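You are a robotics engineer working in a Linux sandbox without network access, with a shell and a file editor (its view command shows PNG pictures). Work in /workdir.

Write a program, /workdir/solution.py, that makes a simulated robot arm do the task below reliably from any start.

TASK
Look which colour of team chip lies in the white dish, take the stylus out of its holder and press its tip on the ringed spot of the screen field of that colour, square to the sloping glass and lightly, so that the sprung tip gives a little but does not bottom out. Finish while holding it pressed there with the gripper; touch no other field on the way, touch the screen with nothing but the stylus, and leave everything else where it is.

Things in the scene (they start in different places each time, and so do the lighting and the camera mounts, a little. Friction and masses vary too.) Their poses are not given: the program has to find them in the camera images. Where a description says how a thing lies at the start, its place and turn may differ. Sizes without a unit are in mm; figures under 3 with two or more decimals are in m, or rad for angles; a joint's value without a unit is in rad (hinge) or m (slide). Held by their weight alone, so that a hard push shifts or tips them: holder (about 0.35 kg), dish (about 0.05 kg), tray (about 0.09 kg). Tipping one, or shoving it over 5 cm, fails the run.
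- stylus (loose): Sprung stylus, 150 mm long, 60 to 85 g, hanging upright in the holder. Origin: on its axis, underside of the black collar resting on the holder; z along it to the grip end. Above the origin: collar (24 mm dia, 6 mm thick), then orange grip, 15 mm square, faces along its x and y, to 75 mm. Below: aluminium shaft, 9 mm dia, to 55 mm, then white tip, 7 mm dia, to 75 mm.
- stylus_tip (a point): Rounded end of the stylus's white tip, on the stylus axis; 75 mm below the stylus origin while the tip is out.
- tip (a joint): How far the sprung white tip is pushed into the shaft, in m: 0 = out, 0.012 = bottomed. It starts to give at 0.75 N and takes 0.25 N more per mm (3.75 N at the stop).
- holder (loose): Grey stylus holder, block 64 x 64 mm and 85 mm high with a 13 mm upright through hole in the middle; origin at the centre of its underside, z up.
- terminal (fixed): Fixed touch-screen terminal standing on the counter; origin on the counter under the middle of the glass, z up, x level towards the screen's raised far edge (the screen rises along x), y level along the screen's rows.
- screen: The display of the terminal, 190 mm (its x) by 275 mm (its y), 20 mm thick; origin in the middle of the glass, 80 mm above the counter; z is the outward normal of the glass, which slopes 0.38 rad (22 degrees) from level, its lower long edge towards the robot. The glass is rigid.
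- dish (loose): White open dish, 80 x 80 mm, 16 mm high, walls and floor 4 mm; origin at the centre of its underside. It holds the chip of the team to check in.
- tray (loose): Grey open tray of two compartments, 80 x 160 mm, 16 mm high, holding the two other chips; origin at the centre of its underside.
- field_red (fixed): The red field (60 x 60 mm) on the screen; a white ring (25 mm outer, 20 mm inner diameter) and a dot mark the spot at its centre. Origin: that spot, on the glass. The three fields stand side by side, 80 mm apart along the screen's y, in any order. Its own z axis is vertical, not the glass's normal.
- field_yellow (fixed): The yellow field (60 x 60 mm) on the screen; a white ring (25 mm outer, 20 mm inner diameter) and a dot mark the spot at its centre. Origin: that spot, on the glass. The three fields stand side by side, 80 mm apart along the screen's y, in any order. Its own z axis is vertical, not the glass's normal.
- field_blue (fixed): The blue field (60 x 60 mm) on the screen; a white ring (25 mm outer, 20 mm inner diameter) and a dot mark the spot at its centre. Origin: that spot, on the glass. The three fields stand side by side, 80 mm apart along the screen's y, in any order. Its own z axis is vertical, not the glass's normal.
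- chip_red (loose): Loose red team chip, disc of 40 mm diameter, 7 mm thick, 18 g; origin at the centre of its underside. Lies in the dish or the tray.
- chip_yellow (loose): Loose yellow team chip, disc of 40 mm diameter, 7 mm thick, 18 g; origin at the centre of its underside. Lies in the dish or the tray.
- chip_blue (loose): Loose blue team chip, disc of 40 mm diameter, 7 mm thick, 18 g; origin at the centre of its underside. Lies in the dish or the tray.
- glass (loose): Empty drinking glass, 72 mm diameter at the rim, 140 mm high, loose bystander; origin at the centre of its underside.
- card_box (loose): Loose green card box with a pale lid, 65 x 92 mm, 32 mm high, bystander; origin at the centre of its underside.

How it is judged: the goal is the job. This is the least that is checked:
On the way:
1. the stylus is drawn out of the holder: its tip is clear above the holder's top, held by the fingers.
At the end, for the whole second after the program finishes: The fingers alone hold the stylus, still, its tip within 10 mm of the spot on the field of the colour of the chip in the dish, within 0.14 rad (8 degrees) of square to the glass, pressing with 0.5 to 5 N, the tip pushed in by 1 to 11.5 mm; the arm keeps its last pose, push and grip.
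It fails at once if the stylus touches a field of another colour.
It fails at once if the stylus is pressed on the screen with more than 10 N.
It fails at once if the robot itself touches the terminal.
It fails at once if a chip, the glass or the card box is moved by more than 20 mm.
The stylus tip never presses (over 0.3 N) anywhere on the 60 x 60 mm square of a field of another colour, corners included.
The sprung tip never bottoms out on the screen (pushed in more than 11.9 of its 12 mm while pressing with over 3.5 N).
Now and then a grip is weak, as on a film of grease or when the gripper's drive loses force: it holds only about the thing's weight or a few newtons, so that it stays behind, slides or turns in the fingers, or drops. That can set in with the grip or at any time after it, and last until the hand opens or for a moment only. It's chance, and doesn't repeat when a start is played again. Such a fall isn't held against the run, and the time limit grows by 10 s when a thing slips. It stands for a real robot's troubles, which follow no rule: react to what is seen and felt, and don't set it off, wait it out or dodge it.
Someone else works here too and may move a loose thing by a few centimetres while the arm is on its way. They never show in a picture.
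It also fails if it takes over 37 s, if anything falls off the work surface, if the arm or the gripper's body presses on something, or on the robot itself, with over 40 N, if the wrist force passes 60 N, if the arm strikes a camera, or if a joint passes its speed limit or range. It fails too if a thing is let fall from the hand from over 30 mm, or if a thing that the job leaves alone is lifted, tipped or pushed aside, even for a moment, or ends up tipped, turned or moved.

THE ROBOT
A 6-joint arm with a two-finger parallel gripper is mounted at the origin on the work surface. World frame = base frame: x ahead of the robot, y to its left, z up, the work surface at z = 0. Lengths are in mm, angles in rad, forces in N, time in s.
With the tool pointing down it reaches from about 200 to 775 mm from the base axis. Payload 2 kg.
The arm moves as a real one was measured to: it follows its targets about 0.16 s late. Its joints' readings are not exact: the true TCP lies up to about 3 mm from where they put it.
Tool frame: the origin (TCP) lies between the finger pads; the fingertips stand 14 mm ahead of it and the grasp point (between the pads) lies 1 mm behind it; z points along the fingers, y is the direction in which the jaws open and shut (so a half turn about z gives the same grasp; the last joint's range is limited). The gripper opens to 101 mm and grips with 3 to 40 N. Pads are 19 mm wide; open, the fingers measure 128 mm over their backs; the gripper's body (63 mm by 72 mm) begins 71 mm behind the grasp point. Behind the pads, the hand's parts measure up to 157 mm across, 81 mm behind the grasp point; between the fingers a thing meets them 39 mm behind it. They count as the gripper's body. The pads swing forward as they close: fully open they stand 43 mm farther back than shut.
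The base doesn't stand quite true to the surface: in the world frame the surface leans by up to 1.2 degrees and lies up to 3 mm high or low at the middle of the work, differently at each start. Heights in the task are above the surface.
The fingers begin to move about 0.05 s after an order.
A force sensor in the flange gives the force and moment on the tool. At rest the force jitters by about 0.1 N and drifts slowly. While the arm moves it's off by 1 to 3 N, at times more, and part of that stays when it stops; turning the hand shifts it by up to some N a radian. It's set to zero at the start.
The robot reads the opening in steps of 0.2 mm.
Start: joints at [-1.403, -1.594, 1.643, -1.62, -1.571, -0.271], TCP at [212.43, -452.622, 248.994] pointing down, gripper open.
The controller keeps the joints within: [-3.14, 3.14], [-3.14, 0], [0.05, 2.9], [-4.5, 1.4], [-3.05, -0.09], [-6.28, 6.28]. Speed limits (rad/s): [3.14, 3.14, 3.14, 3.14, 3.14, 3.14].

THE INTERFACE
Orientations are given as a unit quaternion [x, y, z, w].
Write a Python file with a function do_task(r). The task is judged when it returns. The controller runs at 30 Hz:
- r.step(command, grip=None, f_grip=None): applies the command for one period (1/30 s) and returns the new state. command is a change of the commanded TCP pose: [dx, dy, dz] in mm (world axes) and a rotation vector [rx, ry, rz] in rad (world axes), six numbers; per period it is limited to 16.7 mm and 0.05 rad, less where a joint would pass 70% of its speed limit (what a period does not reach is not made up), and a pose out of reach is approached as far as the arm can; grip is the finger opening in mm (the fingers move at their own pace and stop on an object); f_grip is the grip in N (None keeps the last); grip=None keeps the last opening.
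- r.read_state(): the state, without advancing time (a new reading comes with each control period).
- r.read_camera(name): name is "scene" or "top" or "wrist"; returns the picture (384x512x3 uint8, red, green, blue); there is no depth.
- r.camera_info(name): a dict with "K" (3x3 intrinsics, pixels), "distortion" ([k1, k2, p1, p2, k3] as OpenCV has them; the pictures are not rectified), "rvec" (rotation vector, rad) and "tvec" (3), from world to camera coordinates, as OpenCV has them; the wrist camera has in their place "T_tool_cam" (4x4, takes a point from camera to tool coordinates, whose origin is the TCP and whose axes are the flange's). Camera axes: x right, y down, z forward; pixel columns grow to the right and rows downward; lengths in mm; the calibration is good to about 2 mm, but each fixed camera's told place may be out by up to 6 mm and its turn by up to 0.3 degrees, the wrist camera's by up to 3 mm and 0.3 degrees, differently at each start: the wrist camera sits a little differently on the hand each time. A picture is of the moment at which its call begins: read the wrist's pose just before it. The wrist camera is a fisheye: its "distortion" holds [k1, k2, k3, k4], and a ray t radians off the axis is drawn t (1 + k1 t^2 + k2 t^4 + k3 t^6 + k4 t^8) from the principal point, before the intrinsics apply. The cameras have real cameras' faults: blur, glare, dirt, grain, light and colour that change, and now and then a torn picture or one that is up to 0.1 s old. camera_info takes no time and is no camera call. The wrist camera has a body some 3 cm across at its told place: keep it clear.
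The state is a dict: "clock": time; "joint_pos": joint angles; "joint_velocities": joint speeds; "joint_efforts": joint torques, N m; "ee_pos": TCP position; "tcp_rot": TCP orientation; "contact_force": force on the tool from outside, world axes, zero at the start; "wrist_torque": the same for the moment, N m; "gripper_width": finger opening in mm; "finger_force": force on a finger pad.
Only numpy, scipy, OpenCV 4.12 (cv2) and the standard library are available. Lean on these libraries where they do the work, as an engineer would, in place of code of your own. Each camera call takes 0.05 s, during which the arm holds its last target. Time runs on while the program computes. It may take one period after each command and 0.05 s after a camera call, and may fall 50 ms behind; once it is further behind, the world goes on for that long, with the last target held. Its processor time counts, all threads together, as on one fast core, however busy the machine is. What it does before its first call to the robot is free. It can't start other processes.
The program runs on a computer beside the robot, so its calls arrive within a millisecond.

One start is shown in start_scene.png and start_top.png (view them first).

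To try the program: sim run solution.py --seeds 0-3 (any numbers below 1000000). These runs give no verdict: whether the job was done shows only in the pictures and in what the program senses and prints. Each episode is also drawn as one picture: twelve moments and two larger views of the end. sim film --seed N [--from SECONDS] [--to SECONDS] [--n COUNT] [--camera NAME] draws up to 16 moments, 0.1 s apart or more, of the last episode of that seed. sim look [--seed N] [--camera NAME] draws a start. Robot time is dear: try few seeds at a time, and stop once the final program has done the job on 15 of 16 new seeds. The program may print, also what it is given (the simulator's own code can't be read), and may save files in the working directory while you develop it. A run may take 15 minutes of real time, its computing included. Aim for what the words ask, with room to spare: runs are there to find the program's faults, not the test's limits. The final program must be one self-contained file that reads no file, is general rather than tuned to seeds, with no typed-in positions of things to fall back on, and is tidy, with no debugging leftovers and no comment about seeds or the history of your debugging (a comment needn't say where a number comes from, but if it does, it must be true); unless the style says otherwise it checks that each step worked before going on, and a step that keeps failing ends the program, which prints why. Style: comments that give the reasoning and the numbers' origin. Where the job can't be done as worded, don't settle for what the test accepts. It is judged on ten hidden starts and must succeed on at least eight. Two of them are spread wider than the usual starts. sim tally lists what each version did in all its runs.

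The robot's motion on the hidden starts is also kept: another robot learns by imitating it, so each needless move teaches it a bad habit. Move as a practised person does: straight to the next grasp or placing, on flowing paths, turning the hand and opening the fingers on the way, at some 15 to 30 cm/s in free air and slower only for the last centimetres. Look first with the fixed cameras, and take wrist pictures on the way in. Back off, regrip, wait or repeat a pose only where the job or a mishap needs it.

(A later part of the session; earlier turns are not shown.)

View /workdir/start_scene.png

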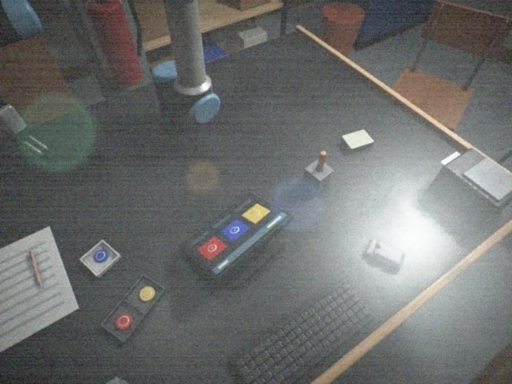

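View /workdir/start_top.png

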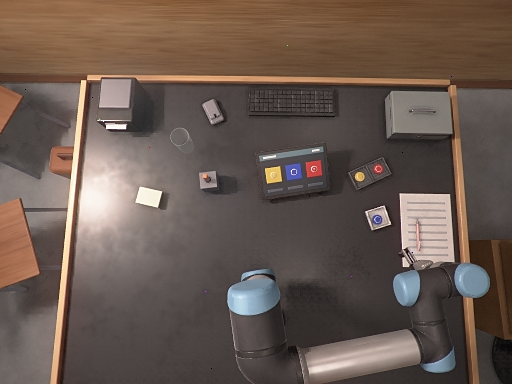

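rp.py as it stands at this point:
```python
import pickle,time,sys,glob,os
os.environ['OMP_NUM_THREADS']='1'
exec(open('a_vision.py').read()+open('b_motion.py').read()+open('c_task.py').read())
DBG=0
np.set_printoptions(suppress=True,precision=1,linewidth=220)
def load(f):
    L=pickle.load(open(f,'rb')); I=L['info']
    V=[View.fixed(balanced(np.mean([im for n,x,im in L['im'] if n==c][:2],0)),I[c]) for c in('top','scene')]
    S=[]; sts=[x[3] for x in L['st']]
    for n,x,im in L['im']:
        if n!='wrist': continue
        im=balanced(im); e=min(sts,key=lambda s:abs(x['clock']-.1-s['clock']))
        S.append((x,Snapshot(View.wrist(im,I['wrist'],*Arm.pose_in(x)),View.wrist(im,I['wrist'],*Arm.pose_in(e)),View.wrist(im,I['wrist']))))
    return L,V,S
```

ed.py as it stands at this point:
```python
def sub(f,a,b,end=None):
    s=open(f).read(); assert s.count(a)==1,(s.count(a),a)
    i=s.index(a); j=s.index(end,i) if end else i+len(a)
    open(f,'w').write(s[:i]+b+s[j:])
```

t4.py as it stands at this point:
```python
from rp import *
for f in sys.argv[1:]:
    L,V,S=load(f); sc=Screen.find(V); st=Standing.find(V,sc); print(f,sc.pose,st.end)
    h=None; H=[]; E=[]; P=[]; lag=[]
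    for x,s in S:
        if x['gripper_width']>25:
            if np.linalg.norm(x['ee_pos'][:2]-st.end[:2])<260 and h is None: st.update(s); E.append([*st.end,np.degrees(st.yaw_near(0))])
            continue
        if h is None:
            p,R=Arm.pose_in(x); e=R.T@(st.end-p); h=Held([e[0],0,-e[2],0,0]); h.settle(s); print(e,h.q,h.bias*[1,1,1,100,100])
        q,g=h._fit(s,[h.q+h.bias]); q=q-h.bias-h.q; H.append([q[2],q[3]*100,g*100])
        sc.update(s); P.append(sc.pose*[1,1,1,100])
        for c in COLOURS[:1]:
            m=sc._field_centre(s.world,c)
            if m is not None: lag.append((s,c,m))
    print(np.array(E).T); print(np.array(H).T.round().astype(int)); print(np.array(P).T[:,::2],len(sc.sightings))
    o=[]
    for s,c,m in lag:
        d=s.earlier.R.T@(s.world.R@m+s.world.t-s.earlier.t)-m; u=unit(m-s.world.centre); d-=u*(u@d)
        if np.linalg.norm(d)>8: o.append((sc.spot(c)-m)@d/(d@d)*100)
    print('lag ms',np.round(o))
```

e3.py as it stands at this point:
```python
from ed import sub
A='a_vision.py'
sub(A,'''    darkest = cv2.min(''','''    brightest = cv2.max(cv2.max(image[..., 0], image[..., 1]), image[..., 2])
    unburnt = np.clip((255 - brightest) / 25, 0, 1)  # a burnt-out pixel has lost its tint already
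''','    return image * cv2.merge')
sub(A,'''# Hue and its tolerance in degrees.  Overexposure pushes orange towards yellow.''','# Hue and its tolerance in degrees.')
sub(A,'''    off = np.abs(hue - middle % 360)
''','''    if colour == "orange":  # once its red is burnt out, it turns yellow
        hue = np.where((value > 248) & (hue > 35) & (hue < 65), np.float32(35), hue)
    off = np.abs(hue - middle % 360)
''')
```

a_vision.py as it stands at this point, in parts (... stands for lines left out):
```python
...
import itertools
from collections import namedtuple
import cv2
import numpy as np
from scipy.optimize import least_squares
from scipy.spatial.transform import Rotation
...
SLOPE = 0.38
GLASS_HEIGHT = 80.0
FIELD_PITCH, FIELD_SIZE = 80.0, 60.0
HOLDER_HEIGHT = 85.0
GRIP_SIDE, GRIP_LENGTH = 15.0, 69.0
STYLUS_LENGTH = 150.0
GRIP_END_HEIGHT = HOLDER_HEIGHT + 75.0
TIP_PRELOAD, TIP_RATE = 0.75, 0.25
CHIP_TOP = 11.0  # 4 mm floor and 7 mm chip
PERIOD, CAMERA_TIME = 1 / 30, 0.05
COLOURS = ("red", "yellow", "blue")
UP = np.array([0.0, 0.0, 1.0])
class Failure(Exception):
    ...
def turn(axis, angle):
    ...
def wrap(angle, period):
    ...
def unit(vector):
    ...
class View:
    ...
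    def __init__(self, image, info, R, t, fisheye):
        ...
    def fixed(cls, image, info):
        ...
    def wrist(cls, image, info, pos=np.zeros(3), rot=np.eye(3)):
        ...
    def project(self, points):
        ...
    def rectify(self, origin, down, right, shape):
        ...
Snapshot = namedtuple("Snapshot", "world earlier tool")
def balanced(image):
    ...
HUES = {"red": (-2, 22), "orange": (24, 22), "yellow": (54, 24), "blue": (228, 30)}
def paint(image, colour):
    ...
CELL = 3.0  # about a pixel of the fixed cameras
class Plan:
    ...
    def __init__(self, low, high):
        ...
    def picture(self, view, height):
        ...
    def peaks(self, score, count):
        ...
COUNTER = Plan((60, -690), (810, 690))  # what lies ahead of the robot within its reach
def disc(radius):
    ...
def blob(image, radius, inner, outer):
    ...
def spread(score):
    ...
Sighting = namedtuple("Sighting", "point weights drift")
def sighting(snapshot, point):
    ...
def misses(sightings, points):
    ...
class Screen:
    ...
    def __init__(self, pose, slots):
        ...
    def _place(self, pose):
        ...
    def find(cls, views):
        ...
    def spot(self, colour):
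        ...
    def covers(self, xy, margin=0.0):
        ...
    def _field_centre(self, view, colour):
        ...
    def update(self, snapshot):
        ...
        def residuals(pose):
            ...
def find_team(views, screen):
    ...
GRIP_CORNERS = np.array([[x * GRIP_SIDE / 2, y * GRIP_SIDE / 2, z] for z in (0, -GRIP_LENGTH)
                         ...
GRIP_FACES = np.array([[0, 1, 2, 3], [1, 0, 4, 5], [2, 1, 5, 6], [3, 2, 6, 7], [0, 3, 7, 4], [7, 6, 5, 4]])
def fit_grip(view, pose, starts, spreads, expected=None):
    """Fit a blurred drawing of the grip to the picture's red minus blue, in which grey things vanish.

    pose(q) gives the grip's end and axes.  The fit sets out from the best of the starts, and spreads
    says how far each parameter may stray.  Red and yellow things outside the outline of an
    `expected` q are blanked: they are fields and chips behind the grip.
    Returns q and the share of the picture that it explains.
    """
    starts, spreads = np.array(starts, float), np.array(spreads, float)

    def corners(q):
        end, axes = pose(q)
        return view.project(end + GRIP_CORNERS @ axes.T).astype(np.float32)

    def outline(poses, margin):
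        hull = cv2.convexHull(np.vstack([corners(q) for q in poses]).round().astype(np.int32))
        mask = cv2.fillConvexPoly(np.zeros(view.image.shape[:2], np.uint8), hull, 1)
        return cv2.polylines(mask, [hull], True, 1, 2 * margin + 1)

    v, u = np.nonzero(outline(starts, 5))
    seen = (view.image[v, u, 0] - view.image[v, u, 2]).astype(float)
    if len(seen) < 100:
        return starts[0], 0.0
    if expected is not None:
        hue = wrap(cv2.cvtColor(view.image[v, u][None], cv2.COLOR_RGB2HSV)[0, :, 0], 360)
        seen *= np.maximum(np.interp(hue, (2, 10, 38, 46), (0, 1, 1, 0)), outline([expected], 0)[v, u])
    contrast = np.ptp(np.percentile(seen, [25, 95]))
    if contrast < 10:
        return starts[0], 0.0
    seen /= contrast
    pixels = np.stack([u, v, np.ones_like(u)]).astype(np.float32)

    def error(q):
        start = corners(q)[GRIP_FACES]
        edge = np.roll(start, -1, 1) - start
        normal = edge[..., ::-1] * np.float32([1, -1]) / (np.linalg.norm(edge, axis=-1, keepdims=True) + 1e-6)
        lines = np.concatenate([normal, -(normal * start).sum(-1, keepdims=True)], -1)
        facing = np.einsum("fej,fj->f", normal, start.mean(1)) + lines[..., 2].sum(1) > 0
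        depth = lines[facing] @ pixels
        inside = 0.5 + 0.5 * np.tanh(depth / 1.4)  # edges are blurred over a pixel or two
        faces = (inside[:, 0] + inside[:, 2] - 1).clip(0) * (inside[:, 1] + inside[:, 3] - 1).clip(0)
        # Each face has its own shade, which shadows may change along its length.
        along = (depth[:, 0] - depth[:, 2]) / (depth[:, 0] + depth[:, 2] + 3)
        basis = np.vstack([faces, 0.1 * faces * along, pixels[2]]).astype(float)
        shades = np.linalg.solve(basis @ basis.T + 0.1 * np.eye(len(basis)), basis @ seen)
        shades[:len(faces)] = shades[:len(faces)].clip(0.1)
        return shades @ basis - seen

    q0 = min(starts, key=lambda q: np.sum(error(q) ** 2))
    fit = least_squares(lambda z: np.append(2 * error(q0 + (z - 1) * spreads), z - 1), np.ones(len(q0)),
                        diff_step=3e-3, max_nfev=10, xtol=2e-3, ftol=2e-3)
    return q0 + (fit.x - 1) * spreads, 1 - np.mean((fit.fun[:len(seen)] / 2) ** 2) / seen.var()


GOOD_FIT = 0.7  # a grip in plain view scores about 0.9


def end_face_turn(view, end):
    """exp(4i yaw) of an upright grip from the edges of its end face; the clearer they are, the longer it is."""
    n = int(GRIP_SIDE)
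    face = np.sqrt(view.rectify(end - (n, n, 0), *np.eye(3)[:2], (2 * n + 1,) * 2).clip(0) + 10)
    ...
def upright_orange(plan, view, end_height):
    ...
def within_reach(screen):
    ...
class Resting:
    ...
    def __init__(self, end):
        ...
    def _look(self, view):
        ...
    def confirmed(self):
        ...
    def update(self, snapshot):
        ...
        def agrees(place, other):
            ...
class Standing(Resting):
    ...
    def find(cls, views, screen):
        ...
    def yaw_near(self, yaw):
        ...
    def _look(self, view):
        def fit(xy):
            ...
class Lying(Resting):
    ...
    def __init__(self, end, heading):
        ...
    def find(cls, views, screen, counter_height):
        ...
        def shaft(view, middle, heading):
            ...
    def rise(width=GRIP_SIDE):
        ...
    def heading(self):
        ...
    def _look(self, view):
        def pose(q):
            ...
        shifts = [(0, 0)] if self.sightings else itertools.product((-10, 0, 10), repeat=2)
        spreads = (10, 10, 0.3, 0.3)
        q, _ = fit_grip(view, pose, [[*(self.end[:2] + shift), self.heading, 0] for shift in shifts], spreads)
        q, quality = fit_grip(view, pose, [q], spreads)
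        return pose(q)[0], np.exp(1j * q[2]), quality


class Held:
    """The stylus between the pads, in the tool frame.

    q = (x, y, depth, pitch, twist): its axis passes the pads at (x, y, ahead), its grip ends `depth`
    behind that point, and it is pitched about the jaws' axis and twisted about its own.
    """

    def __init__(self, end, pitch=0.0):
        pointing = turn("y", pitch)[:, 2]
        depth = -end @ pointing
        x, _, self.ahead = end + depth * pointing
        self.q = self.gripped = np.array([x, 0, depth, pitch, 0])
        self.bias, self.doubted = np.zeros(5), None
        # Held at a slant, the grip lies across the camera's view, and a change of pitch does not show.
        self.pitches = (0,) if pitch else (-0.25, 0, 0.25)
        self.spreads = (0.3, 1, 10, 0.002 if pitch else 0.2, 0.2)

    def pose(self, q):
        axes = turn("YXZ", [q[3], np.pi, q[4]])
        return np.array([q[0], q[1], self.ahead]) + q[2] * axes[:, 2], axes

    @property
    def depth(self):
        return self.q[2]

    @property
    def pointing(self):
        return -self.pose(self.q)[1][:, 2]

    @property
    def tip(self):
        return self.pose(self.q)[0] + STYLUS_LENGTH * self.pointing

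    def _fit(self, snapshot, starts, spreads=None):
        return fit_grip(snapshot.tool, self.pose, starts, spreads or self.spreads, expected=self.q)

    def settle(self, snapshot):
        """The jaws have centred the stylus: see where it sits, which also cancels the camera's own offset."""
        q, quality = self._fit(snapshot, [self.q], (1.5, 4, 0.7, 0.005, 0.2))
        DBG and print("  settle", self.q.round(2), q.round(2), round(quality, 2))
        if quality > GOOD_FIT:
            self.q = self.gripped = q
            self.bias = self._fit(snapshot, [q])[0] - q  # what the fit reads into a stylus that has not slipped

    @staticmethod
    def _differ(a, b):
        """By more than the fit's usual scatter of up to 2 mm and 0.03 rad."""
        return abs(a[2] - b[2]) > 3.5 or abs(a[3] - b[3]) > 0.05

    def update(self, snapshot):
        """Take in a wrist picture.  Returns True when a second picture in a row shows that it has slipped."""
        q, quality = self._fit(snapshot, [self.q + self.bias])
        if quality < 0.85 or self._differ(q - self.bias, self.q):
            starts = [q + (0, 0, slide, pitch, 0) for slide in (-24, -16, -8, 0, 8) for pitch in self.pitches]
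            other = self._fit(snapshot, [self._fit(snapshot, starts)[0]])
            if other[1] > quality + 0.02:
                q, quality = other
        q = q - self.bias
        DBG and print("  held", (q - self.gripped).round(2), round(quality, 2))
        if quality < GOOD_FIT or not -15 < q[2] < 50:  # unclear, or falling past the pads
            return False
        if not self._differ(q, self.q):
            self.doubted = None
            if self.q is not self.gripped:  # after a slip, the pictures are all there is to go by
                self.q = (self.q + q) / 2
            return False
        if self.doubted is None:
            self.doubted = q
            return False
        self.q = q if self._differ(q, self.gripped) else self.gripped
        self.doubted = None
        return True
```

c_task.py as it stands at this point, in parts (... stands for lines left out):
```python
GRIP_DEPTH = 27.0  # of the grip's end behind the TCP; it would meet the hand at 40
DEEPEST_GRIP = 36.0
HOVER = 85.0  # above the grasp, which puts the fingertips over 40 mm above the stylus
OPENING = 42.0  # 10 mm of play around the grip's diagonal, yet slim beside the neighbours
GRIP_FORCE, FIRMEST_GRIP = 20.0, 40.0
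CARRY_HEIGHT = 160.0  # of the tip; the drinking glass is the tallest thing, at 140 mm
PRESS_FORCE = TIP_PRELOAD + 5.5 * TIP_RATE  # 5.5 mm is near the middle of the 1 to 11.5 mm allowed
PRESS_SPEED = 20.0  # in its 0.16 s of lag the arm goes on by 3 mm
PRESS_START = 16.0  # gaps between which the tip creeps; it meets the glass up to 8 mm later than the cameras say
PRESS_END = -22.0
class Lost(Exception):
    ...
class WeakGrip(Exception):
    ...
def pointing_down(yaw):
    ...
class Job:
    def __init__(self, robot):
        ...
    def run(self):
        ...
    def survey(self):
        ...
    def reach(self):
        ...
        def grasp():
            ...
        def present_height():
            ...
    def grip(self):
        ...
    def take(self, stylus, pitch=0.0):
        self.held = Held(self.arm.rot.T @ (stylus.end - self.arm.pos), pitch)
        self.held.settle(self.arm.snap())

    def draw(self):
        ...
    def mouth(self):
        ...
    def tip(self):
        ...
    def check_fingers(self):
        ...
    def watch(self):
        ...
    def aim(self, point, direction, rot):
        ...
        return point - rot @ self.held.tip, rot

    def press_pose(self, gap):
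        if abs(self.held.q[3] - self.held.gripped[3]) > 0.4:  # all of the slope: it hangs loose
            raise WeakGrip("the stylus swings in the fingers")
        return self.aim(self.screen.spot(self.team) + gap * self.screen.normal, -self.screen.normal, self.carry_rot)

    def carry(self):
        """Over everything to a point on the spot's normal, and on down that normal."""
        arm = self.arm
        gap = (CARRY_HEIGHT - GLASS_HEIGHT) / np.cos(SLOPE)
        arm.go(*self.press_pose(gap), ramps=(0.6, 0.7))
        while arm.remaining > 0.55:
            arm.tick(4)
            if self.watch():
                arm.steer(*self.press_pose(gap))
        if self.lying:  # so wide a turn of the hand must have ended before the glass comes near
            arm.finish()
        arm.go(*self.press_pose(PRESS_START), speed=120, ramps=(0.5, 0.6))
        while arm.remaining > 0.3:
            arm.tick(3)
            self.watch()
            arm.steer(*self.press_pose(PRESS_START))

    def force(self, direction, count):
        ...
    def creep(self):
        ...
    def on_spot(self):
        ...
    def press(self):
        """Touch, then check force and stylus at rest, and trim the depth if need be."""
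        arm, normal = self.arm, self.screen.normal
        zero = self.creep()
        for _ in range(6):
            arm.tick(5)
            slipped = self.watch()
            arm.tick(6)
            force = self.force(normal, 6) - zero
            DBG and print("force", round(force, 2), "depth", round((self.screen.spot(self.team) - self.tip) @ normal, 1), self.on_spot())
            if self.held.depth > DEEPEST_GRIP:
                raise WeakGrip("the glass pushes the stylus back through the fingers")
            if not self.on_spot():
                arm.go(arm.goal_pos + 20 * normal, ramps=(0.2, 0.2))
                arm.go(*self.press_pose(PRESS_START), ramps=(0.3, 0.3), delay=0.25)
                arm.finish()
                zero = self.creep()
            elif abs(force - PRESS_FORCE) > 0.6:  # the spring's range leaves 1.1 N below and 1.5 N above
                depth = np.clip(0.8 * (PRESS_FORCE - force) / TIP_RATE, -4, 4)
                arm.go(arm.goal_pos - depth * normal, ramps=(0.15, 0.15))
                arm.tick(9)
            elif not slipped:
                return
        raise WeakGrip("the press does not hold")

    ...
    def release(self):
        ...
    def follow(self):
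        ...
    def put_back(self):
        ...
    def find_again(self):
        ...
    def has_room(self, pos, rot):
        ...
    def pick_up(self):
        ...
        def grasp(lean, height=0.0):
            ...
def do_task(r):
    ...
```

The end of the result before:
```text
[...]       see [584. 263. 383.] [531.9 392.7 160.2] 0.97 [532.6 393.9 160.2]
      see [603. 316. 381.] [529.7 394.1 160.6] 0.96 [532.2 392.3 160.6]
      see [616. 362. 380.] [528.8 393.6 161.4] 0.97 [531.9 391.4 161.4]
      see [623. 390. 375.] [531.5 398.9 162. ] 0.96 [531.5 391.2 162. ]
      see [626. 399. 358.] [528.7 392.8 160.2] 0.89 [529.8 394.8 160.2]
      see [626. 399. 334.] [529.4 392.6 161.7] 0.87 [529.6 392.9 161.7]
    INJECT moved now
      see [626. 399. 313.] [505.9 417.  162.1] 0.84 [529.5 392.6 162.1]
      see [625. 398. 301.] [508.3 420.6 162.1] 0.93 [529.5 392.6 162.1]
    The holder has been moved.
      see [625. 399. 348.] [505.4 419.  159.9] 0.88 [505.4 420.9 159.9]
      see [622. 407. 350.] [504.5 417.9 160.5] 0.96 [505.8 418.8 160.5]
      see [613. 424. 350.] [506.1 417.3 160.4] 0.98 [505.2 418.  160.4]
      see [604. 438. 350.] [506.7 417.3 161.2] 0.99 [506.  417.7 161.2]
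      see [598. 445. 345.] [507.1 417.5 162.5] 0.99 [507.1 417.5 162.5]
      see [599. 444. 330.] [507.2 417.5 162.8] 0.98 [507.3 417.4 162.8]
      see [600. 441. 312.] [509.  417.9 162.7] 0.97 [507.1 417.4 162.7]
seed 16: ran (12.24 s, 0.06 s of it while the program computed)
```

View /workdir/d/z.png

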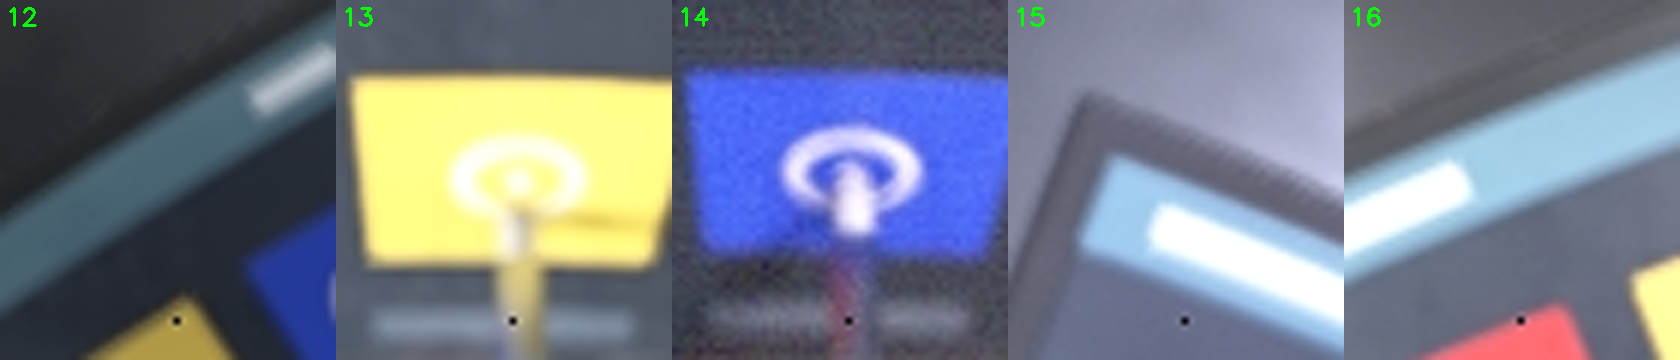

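```bash
cd /workdir; awk '/^seed 16: /,/^seed 17: /' i.log | sed -n '/INJECT on/,$p' | cut -c1-130; cat > t8.py <<'E'
from rp import *
rows=[]
for f,ts,mk in (('2555_5142',(15.4,15.8,16.3,18,20,23),([-6.02,1.19,27.46,.94,-.29],)),('36_4947',(17.95,18.4,19,21,23,25),([-6.2,.52,27.75,.94,-.1],)),('3556_5243',(7,7.5,7.7,8.3,9.3,12),None)):
    L,V,S=load(f'd/rInj3_{f}.pkl'); row=[]
    for t in ts:
        x,s=min(S,key=lambda w:abs(w[0]['clock']-t)); p=cv2.resize(s.tool.image[90:260,225:315,::-1].clip(0,255).astype('u1'),None,fx=3.3,fy=3.3,interpolation=2)
        if mk:
            h=Held(np.zeros(3),.94); h.ahead=6.04*np.tan(.94); h.q=np.array(mk[0]); u=(s.tool.project(h.tip)+.5-[225,90])*3.3
            cv2.drawMarker(p,tuple(u.astype(int).tolist()),(0,255,0),0,14)
        row.append(p)
    rows.append(np.hstack(row))
cv2.imwrite('d/z.png',np.vstack(rows))
E
python3 t8.py
```

View /workdir/d/z.png

```text
    INJECT on 7.3917
    7.42 z 283 w 14.5 f 17.8 [ 498.6 -105.4   82.8] 1  held [-0.06 -0.09  0.6   0.   -0.01] 0.98
    7.64 z 282 w 13.6 f 18.8 [ 498.6 -105.4   82.8] 1  held [-0.07  0.29 -9.94  0.09  0.05] 0.96
      held [ -0.08   0.32 -10.4    0.09   0.06] 0.96
    The stylus has slipped in the fingers.
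    7.94 z 281 w 12.0 f 41.6 [ 498.6 -105.4   82.8] 1  held [ -0.22   0.37 -12.25   0.11   0.07] 0.93
    8.16 z 288 w 12.0 f 41.6 [ 498.7 -104.7   82.9] 3  held [ -0.3    0.41 -12.03   0.11   0.06] 0.93
    8.38 z 291 w 12.0 f 41.6 [ 498.7 -104.7   82.9] 3  held [ -0.33   0.39 -12.79   0.1    0.06] 0.92
    8.59 z 290 w 12.0 f 41.6 [ 499.  -108.1   81.6] 6  held [ -0.4    0.48 -13.76   0.1    0.07] 0.93
    8.81 z 289 w 12.0 f 41.6 [ 499.8 -104.5   83.8] 9  held [ -0.46   0.47 -13.52   0.1    0.06] 0.93
    8.99 z 288 w 12.0 f 41.6 [ 500.3 -102.5   85.5] 12  held [ -0.6    0.53 -13.7    0.1    0.07] 0.92
    9.18 z 285 w 12.0 f 41.6 [ 500.3 -105.2   83.7] 15  held [ -0.64   0.46 -13.94   0.11   0.06] 0.93
    9.36 z 272 w 12.0 f 41.6 [ 500.6 -102.3   86.5] 18  held [ -0.71   0.45 -13.63   0.11   0.06] 0.92
    9.54 z 255 w 12.0 f 41.6 [ 500.8 -102.2   86.7] 21  held [ -0.81   0.46 -14.13   0.11   0.06] 0.94
    9.72 z 240 w 12.0 f 41.6 [ 500.8 -102.    86.8] 24  held [ -0.84   0.47 -14.04   0.11   0.06] 0.93
    9.91 z 232 w 12.0 f 41.6 [ 500.9 -102.    86.9] 27  held [ -0.9    0.39 -14.23   0.11   0.06] 0.94
    [ 0.3  0.1 -0.1  0.   0.  -0.  -0.1 -0.2  0.1  0.1  0.   0.7  0.9  1.3  1.6]
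    10.69 z 223 w 12.0 f 41.8 [ 500.9 -102.    86.9] 30  held [ -0.94   0.42 -14.32   0.1    0.06] 0.94
    force 2.58 depth -7.7 True
    log /workdir/d/rInj3_3556_5243.pkl end 10.9417
seed 12 drawn, picture: /workdir/pics/film_43_12.png
seed 13 drawn, picture: /workdir/pics/film_43_13.png
seed 14 drawn, picture: /workdir/pics/film_43_14.png
seed 15 drawn, picture: /workdir/pics/film_43_15.png
seed 16 drawn, picture: /workdir/pics/film_43_16.png
5 run
```

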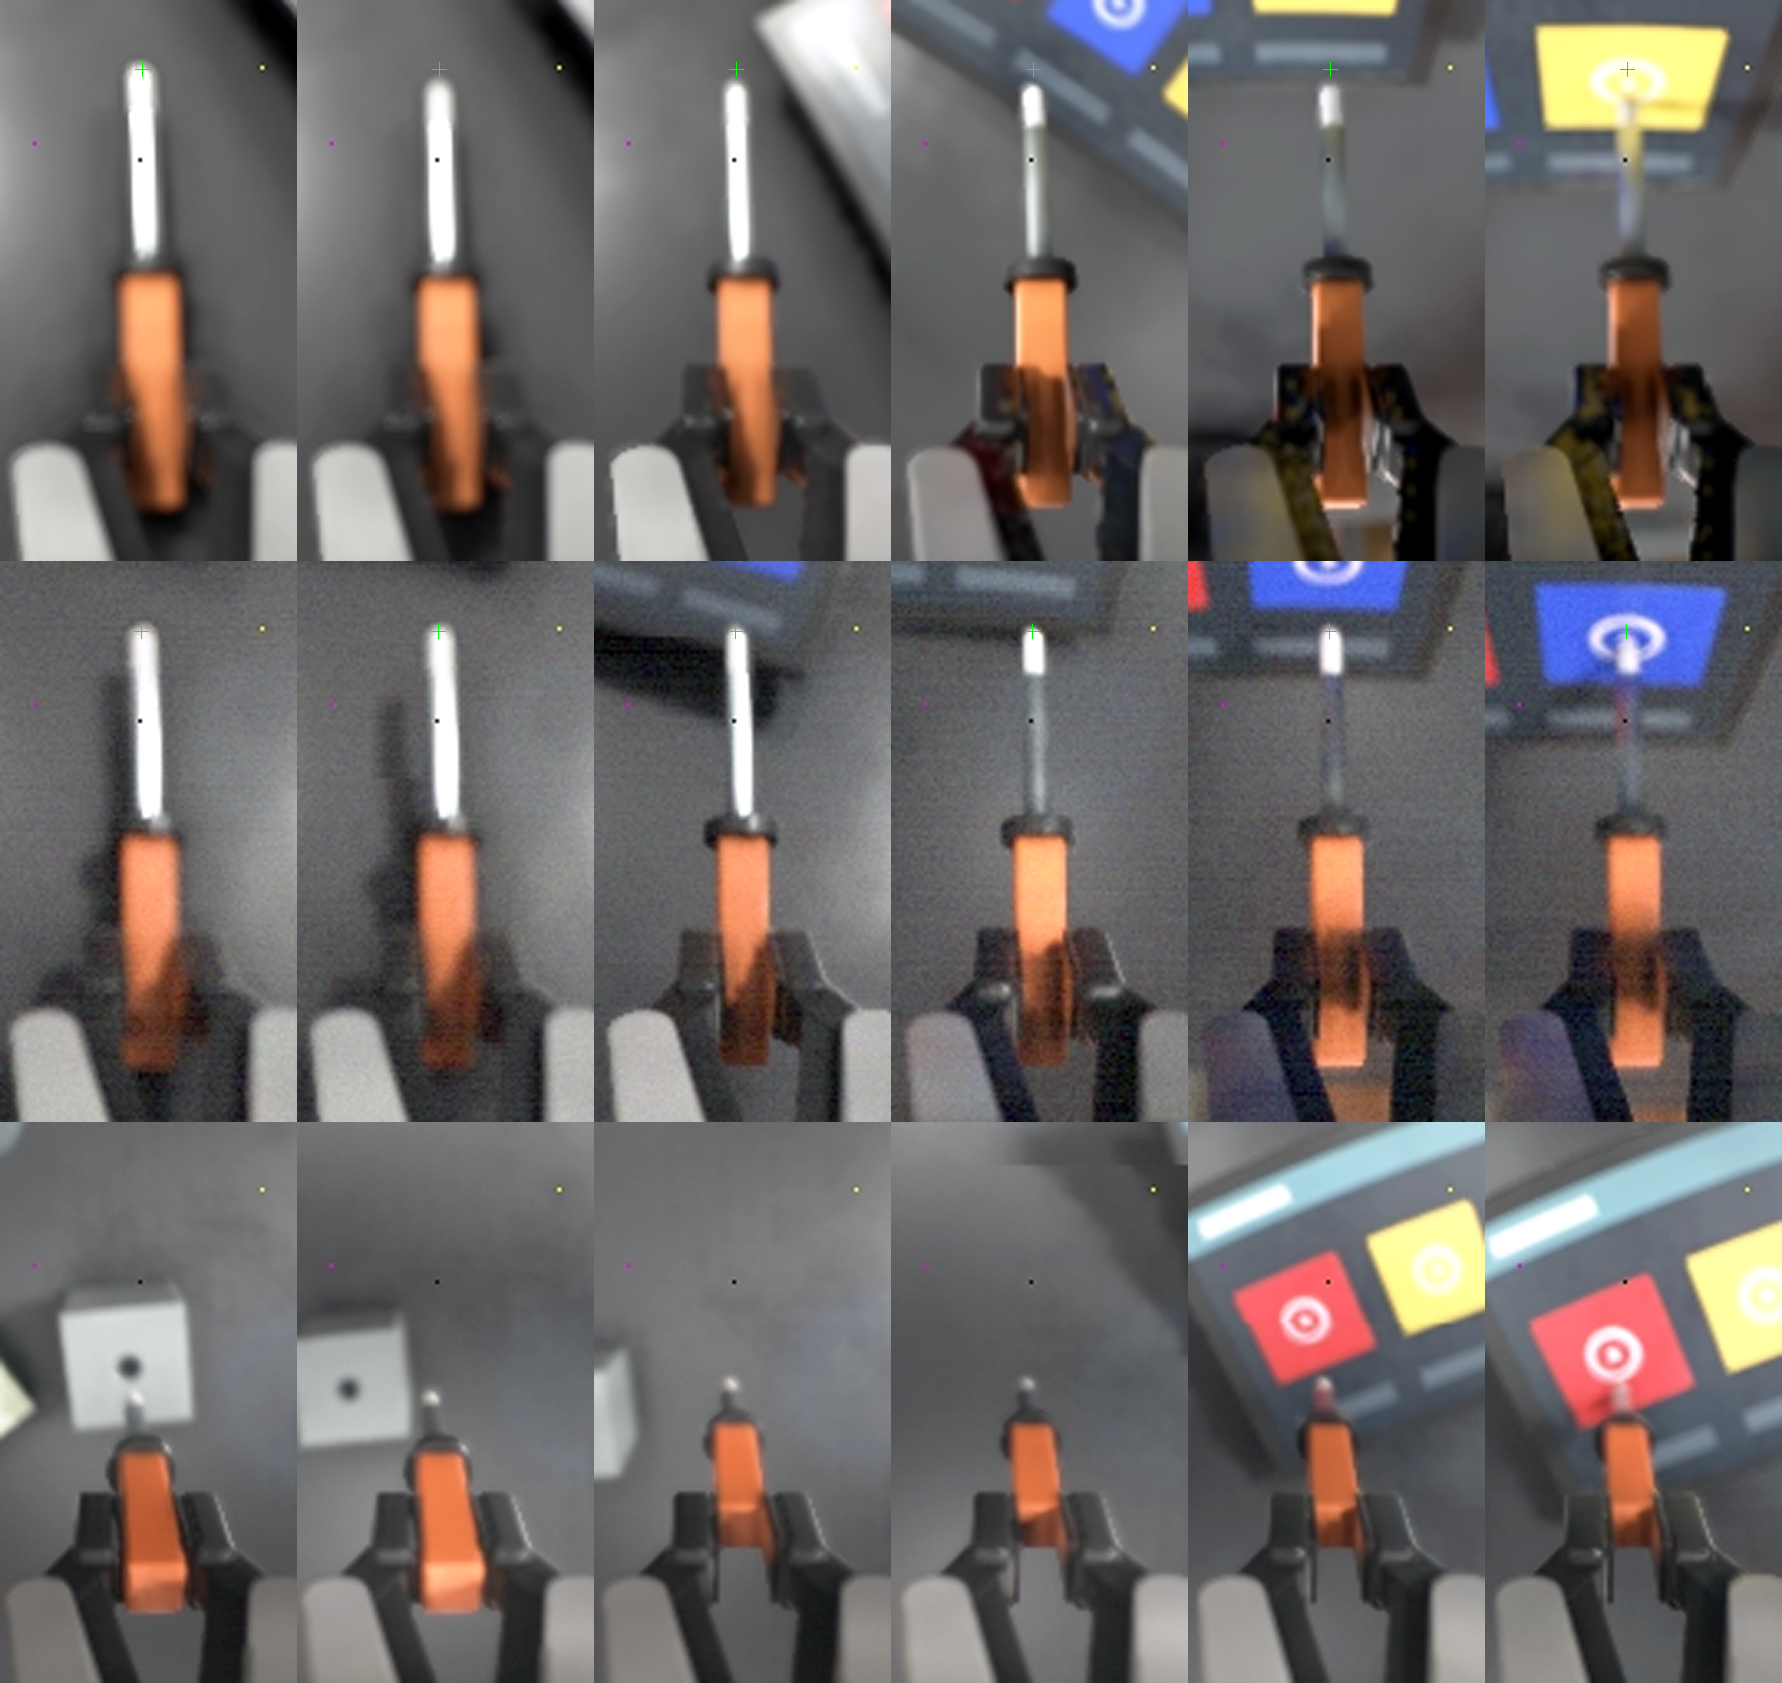

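```bash
cd /workdir; cat > e7.py <<'E'
from ed import sub
A='a_vision.py'; C='c_task.py'
sub(A,'''    q0 = min(starts''','''    def refine(q0):
        fit = least_squares(lambda z: np.append(2 * error(q0 + (z - 1) * spreads), z - 1), np.ones(len(q0)),
                            diff_step=3e-3, max_nfev=10, xtol=2e-3, ftol=2e-3)
        return q0 + (fit.x - 1) * spreads, 1 - np.mean((fit.fun[:len(seen)] / 2) ** 2) / seen.var()

    return refine(min(starts, key=lambda q: np.sum(error(q) ** 2)))


''','GOOD_FIT =')
sub(A,'shades[:len(faces)].clip(0.1)','shades[:len(faces)].clip(0.3)  # no face may pass for background')
s=open(A).read(); s=s[:s.index('class Held:')]+'''class Held:
    """The stylus between the pads, in the tool frame.

    q = (x, y, depth, pitch, twist): its axis passes the pads at (x, y, ahead), its grip ends `depth`
    behind that point, and it is pitched about the jaws' axis and twisted about its own.
    """

    def __init__(self, end, pitch, snapshot):
        pointing = turn("y", pitch)[:, 2]
        depth = -end @ pointing
        x, _, self.ahead = end + depth * pointing
        self.q = np.array([x, 0, depth, pitch, 0])
        # Held at a slant, the grip lies across the camera's view, where a change of its pitch does not show.
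        self.slanted = pitch != 0
        self.spreads = (0.3, 1, 10, 0.002 if self.slanted else 0.2, 0.2)
        self.bias, self.doubted, self.tip_pitches = np.zeros(5), None, []
        # The jaws have centred the stylus.  Seeing where it sits also cancels the camera's own offset.
        q, quality = self._fit(snapshot, [self.q], (1.5, 4, 0.7, 0.005, 0.2))
        DBG and print("  settle", self.q.round(2), q.round(2), round(quality, 2))
        if quality > GOOD_FIT:
            self.q = q
            self.bias = self._fit(snapshot, [q], self.spreads)[0] - q  # what the fit makes of no slip at all
        self.gripped = self.q

    def _pose(self, q):
        axes = turn("YXZ", [q[3], np.pi, q[4]])
        return np.array([q[0], q[1], self.ahead]) + q[2] * axes[:, 2], axes

    def _fit(self, snapshot, starts, spreads):
        return fit_grip(snapshot.tool, self._pose, starts, spreads, expected=self.q)

    def _on_axis(self, pitch, from_end):
        end, axes = self._pose([*self.q[:3], pitch, 0])
        return end - from_end * axes[:, 2]

    @property
    def slipped(self):
        return self.q is not self.gripped

    @property
    def depth(self):
        return self.q[2]

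    @property
    def pitch(self):
        """A stylus that was gripped upright and has not slipped is still square to the hand."""
        if (self.slipped or self.slanted) and len(self.tip_pitches) >= 2:
            return np.median(self.tip_pitches[-7:])
        return self.q[3]

    @property
    def pointing(self):
        return turn("y", self.pitch)[:, 2]

    @property
    def tip(self):
        return self._on_axis(self.pitch, STYLUS_LENGTH)

    def _pitch_from_tip(self, view):
        """The pitch at which the white tip ends where the picture has it; None unless the background is plain."""
        pitches = self.q[3] + np.linspace(-0.25, 0.25, 51)
        balls = np.array([self._on_axis(pitch, STYLUS_LENGTH - 3.5) for pitch in pitches])  # 7 mm rounded end
        sideways = np.array([0, 1.0, 0])
        rims = balls + 3.5 * unit(np.cross(sideways, balls - view.centre))
        pixels = view.project(rims[:, None] + np.outer([-11, -9, -1.5, 0, 1.5, 9, 11], sideways))
        strip = cv2.remap(view.image, pixels.astype(np.float32), None, cv2.INTER_LINEAR).min(-1)
        left, middle, right = (cv2.GaussianBlur(strip[:, k].mean(1)[None], (0, 0), 1)[0]
                               for k in (slice(0, 2), slice(2, 5), slice(5, 7)))
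        ridge = middle - (left + right) / 2
        drop = ridge[:-6] - ridge[6:]
        k = int(np.argmax(drop))
        around = np.concatenate([left[k:k + 9], right[k:k + 9], middle[k + 7:k + 11]])
        if drop[k] < 18 or np.ptp(around) > 0.5 * drop[k]:
            return None
        near = slice(max(k - 3, 0), k + 4)
        return np.average(pitches[3:-3][near], weights=drop[near].clip(0) ** 2)

    @staticmethod
    def _differ(a, b):
        """By more than the fit's usual scatter of up to 2 mm and 0.03 rad."""
        return abs(a[2] - b[2]) > 3.5 or abs(a[3] - b[3]) > 0.05

    def update(self, snapshot):
        """Take in a wrist picture.  Returns True when a second picture in a row shows a new slip."""
        q, quality = self._fit(snapshot, [self.q + self.bias], self.spreads)
        if quality < 0.9 or self._differ(q - self.bias, self.q):  # it may have gone further than the fit can follow
            pitches = [self.q[3]] if self.slanted else self.q[3] + np.array([-0.3, -0.15, 0, 0.15, 0.3])
            starts = [[*self.gripped[:2], depth, pitch, self.gripped[4]] for depth in range(-10, 41, 6)
                      for pitch in pitches]
            q, _ = self._fit(snapshot, [q] + starts, self.spreads)
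            q, quality = self._fit(snapshot, [q], self.spreads)
        q = q - self.bias
        DBG and print("  held", (q - self.gripped).round(2), round(quality, 2), round(self.pitch - self.gripped[3], 3))
        if quality < GOOD_FIT or not -15 < q[2] < 50:  # unclear, or falling past the pads
            return False
        if self._differ(q, self.q):
            if self.doubted is None:
                self.doubted = q
                return False
            self.q = q if self._differ(q, self.gripped) else self.gripped
            self.doubted, self.tip_pitches = None, []
            return True
        self.doubted = None
        if self.slipped:  # from now on the pictures are all there is to go by
            self.q = np.array([*self.q[:2], *(self.q + q)[2:] / 2])
        if self.slipped or self.slanted:
            pitch = self._pitch_from_tip(snapshot.tool)
            if pitch is not None:
                self.tip_pitches.append(pitch)
        return False
'''
open(A,'w').write(s)
sub(C,'''        self.held = Held(self.arm.rot.T @ (stylus.end - self.arm.pos), pitch)
        self.held.settle(self.arm.snap())
''','''        self.held = Held(self.arm.rot.T @ (stylus.end - self.arm.pos), pitch, self.arm.snap())
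''')
sub(C,'self.held.q[3] - self.held.gripped[3]','self.held.pitch - self.held.gripped[3]')
sub(C,'''        arm.go(*self.press_pose(PRESS_START), speed=120, ramps=(0.5, 0.6))
''','''        arm.go(*self.creep_start(), speed=120, ramps=(0.5, 0.6))
''')
sub(C,'arm.steer(*self.press_pose(PRESS_START))','arm.steer(*self.creep_start())')
sub(C,'arm.go(*self.press_pose(PRESS_START), ramps','arm.go(*self.creep_start(), ramps')
sub(C,'''    def carry(self):''','''    def creep_start(self):
        return self.press_pose(PRESS_START + (8 if self.held.slipped else 0))  # a slip leaves the tip's place less sure

    def carry(self):''')
E
python3 e7.py; cat > t9.py <<'E'
from rp import *
for f in sys.argv[1:]:
    L,V,S=load(f); h=None; H=[]; print(f); k=0; prev=99; tt=[]
    for x,s in S:
        if x['gripper_width']>25 or x['gripper_width']<8: h=None; continue
        if h is None:
            p,R=Arm.pose_in(x); sl=x['ee_pos'][2]<50; pit=np.arccos(-R[2,2])
            pit=np.pi/2-pit+.065
            e=np.array([-6.,0,0])+np.array([0,0,6*np.tan(pit)])*0
            if sl: e=np.array([-6.04,0,8.3])-27.75*turn('y',pit)[:,2]
            h=Held(e if sl else np.array([0,0,-27.]),pit if sl else 0,s)
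        t=time.process_time(); r=h.update(s); tt.append(time.process_time()-t); tp=h._pitch_from_tip(s.tool)
        H.append([h.q[2]-h.gripped[2],100*(h.q[3]-h.gripped[3]),99 if tp is None else 100*(tp-h.gripped[3]),2*r+(h.doubted is not None)])
    H=np.array(H).T.round().astype(int)
    for r in H:
        if r.any(): print(' '.join('  .' if v==99 else '%3d'%v for v in r))
    print('ms',round(max(tt)*1e3))
E
python3 t9.py d/rb_* d/ra_* d/rInj3_{2555,36,3556}_* d/rInj2_{811,3556}*; python3 t4.py 2>/dev/null
```

```text
d/rb_1328_5326.pkl
  .   .   .   .   .   .   .   .   .   0   0   0   0   0   .   .   .   .   .   9   .   9
ms 8
d/rb_1938_4944.pkl
  .   .   .   .   .   .   .   .   .   3   .   .   .   .   .   .   .   .   .
ms 12
d/rb_2524_5022.pkl
  .   .   .   .   .   .   .   .   .   1   2   2   2   2   1   1   1   .   .   .  10
ms 8
d/rb_2555_5142.pkl
  .   .   .   .   .   .   .   .   .   1   1   1   1   1   1   1   .   .   .   .  18   9
ms 9
d/rb_2882_5027.pkl
  .   .   .   .   .   .   .   .   .   .   2   2   .   2   .   .   .   .  10
ms 8
d/rb_3556_5243.pkl
  .   .   .   .   .   .   .   .   .   .   1   1   1   1   1   1   1   1   .   .   .  11   .
ms 10
d/rb_36_4947.pkl
  .   .   .   .   .   .   .   .   .   1   1   1   1   1   1   1   2   .   .   .  10
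ms 10
d/rb_469_5030.pkl
  .   .   .   .   .   .   .   .   .   .   2   2   2   2   2   2   .   2   .   .   .   .   .  18   .
ms 10
d/rb_750_5256.pkl
  .   .   .   .   .   .   .   .   .   2   2   2   2   2   2   2   2   .   .   .  18   9
ms 10
d/rb_811_5146.pkl
  .   .   .   .   .   .   .   .   2   .   2   2   2   .   2   .   .   .   .  10
ms 10
d/ra_1053_5180.pkl
  .   .   .   .   .   .   .   .   .   .   1   1   1   1   .   .   .   .   .
ms 9
d/ra_31_5209.pkl
  .   .   .   .   .   .   .   .   .   1   1   1   1   1   1   1   1   1   .   .   .   .   .
ms 10
d/ra_3288_5143.pkl
  .   .   .   .   .   .   .   .   .   .   .   .   .   .   .   .   .   .   .   .
ms 8
d/rInj3_2555_5142.pkl
  0   0   0   0   0   0   0   0   0   0   0   0   0 -21 -21 -21   0   0   0   0   0   0   0   0   0   0   0   0   0   0   0   0   0   0   0   0   0   0   0
  0   0   0   0   0   0   0   0   0   0   0   0   0  20  20  20   0   0   0   0   0   0   0   0   0   0   0   0   0   0   0   0   0   0   0   0   0   0   0
  .   .   .   .   .   .   .   .   .   1   1   1   .   .   .   .   2   1  -7  -7  -8   .  -8  -8  -8  -8  -9  -9  -9  -9  -9  -9 -10 -10 -10 -10  -9 -10   .
  0   0   0   0   0   0   0   0   0   0   0   0   1   2   1   1   0   0   0   0   0   0   0   0   0   0   0   0   0   0   0   0   0   0   0   0   0   0   0
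ms 60
d/rInj3_36_4947.pkl
  .   .   .   .   .   .   .   .   .   1   1   1   1   1   1   1  -2   .   .   .   2   1   1   2   2   1   1   1   1   1   1   1   1   1   0   0   1   1   2   .
  0   0   0   0   0   0   0   0   0   0   0   0   0   0   0   0   0   1   1   1   0   0   0   0   0   0   0   0   0   0   0   0   0   0   0   0   0   0   0   0
ms 45
d/rInj3_3556_5243.pkl
  0   0   0   0   0   0   0   0   0   0   0 -31 -31 -30 -29 -28 -27 -26 -27 -28 -28 -29 -29 -31
  0   0   0   0   0   0   0   0   0   0   0  -1  -1  -1   0   1   1   1   1   1   1   0   0  -1
  .   .   .   .   .   .   .   .   .   .   7   0   0   0   0   0   0   0   0   .   .   .   .   .
  0   0   0   0   0   0   0   0   0   0   1   2   0   0   0   0   0   0   0   0   1   0   1   0
ms 51
d/rInj2_811_5146.pkl
  0   0   0   0   0   0   0   0   0   0   0   0   0  -3   0   0   0   0   0   0   0   0   0   0   0   0   0   0   0   0   0   0   0   0   0   0   0   0   0   0
  0   0   0   0   0   0   0   0   0   0   0   0   0 -23   0   0   0   0   0   0   0   0   0   0   0   0   0   0   0   0   0   0   0   0   0   0   0   0   0   0
  .   .   .   .   .   .   .   .   .   .   3  17   .   .  -7  -7   . -13 -13 -14 -13 -14 -14 -14 -14 -14 -13 -13 -13 -12 -12 -11 -10 -10 -10 -10 -10   .   .   .
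  0   0   0   0   0   0   0   0   0   0   1   1   1   2   0   0   0   0   0   0   0   0   0   0   0   0   0   0   0   0   0   0   0   0   0   0   0   0   0   0
ms 52
d/rInj2_3556_5243.pkl
  0   0   0   0 -19 -19 -29   0   0   0   0   0   0   0   0   0   0   0   0   0   0   0   0   0   0   0   0   0   0   0
  0   0   0   0   1   1  11   0   0   0   0   0   0   0   0   0   0   0   0   0   0   0   0   0   0   0   0   0   0   0
  .   .   .   .   .   .   .   .   .   .   .   .   .   .   .   .   .   1   1   1   1   1   1   1   1   .   .   .   .   .
  0   0   0   1   2   1   2   0   0   0   0   0   0   0   0   0   0   0   0   0   0   0   0   0   0   0   0   0   0   0
ms 40
```

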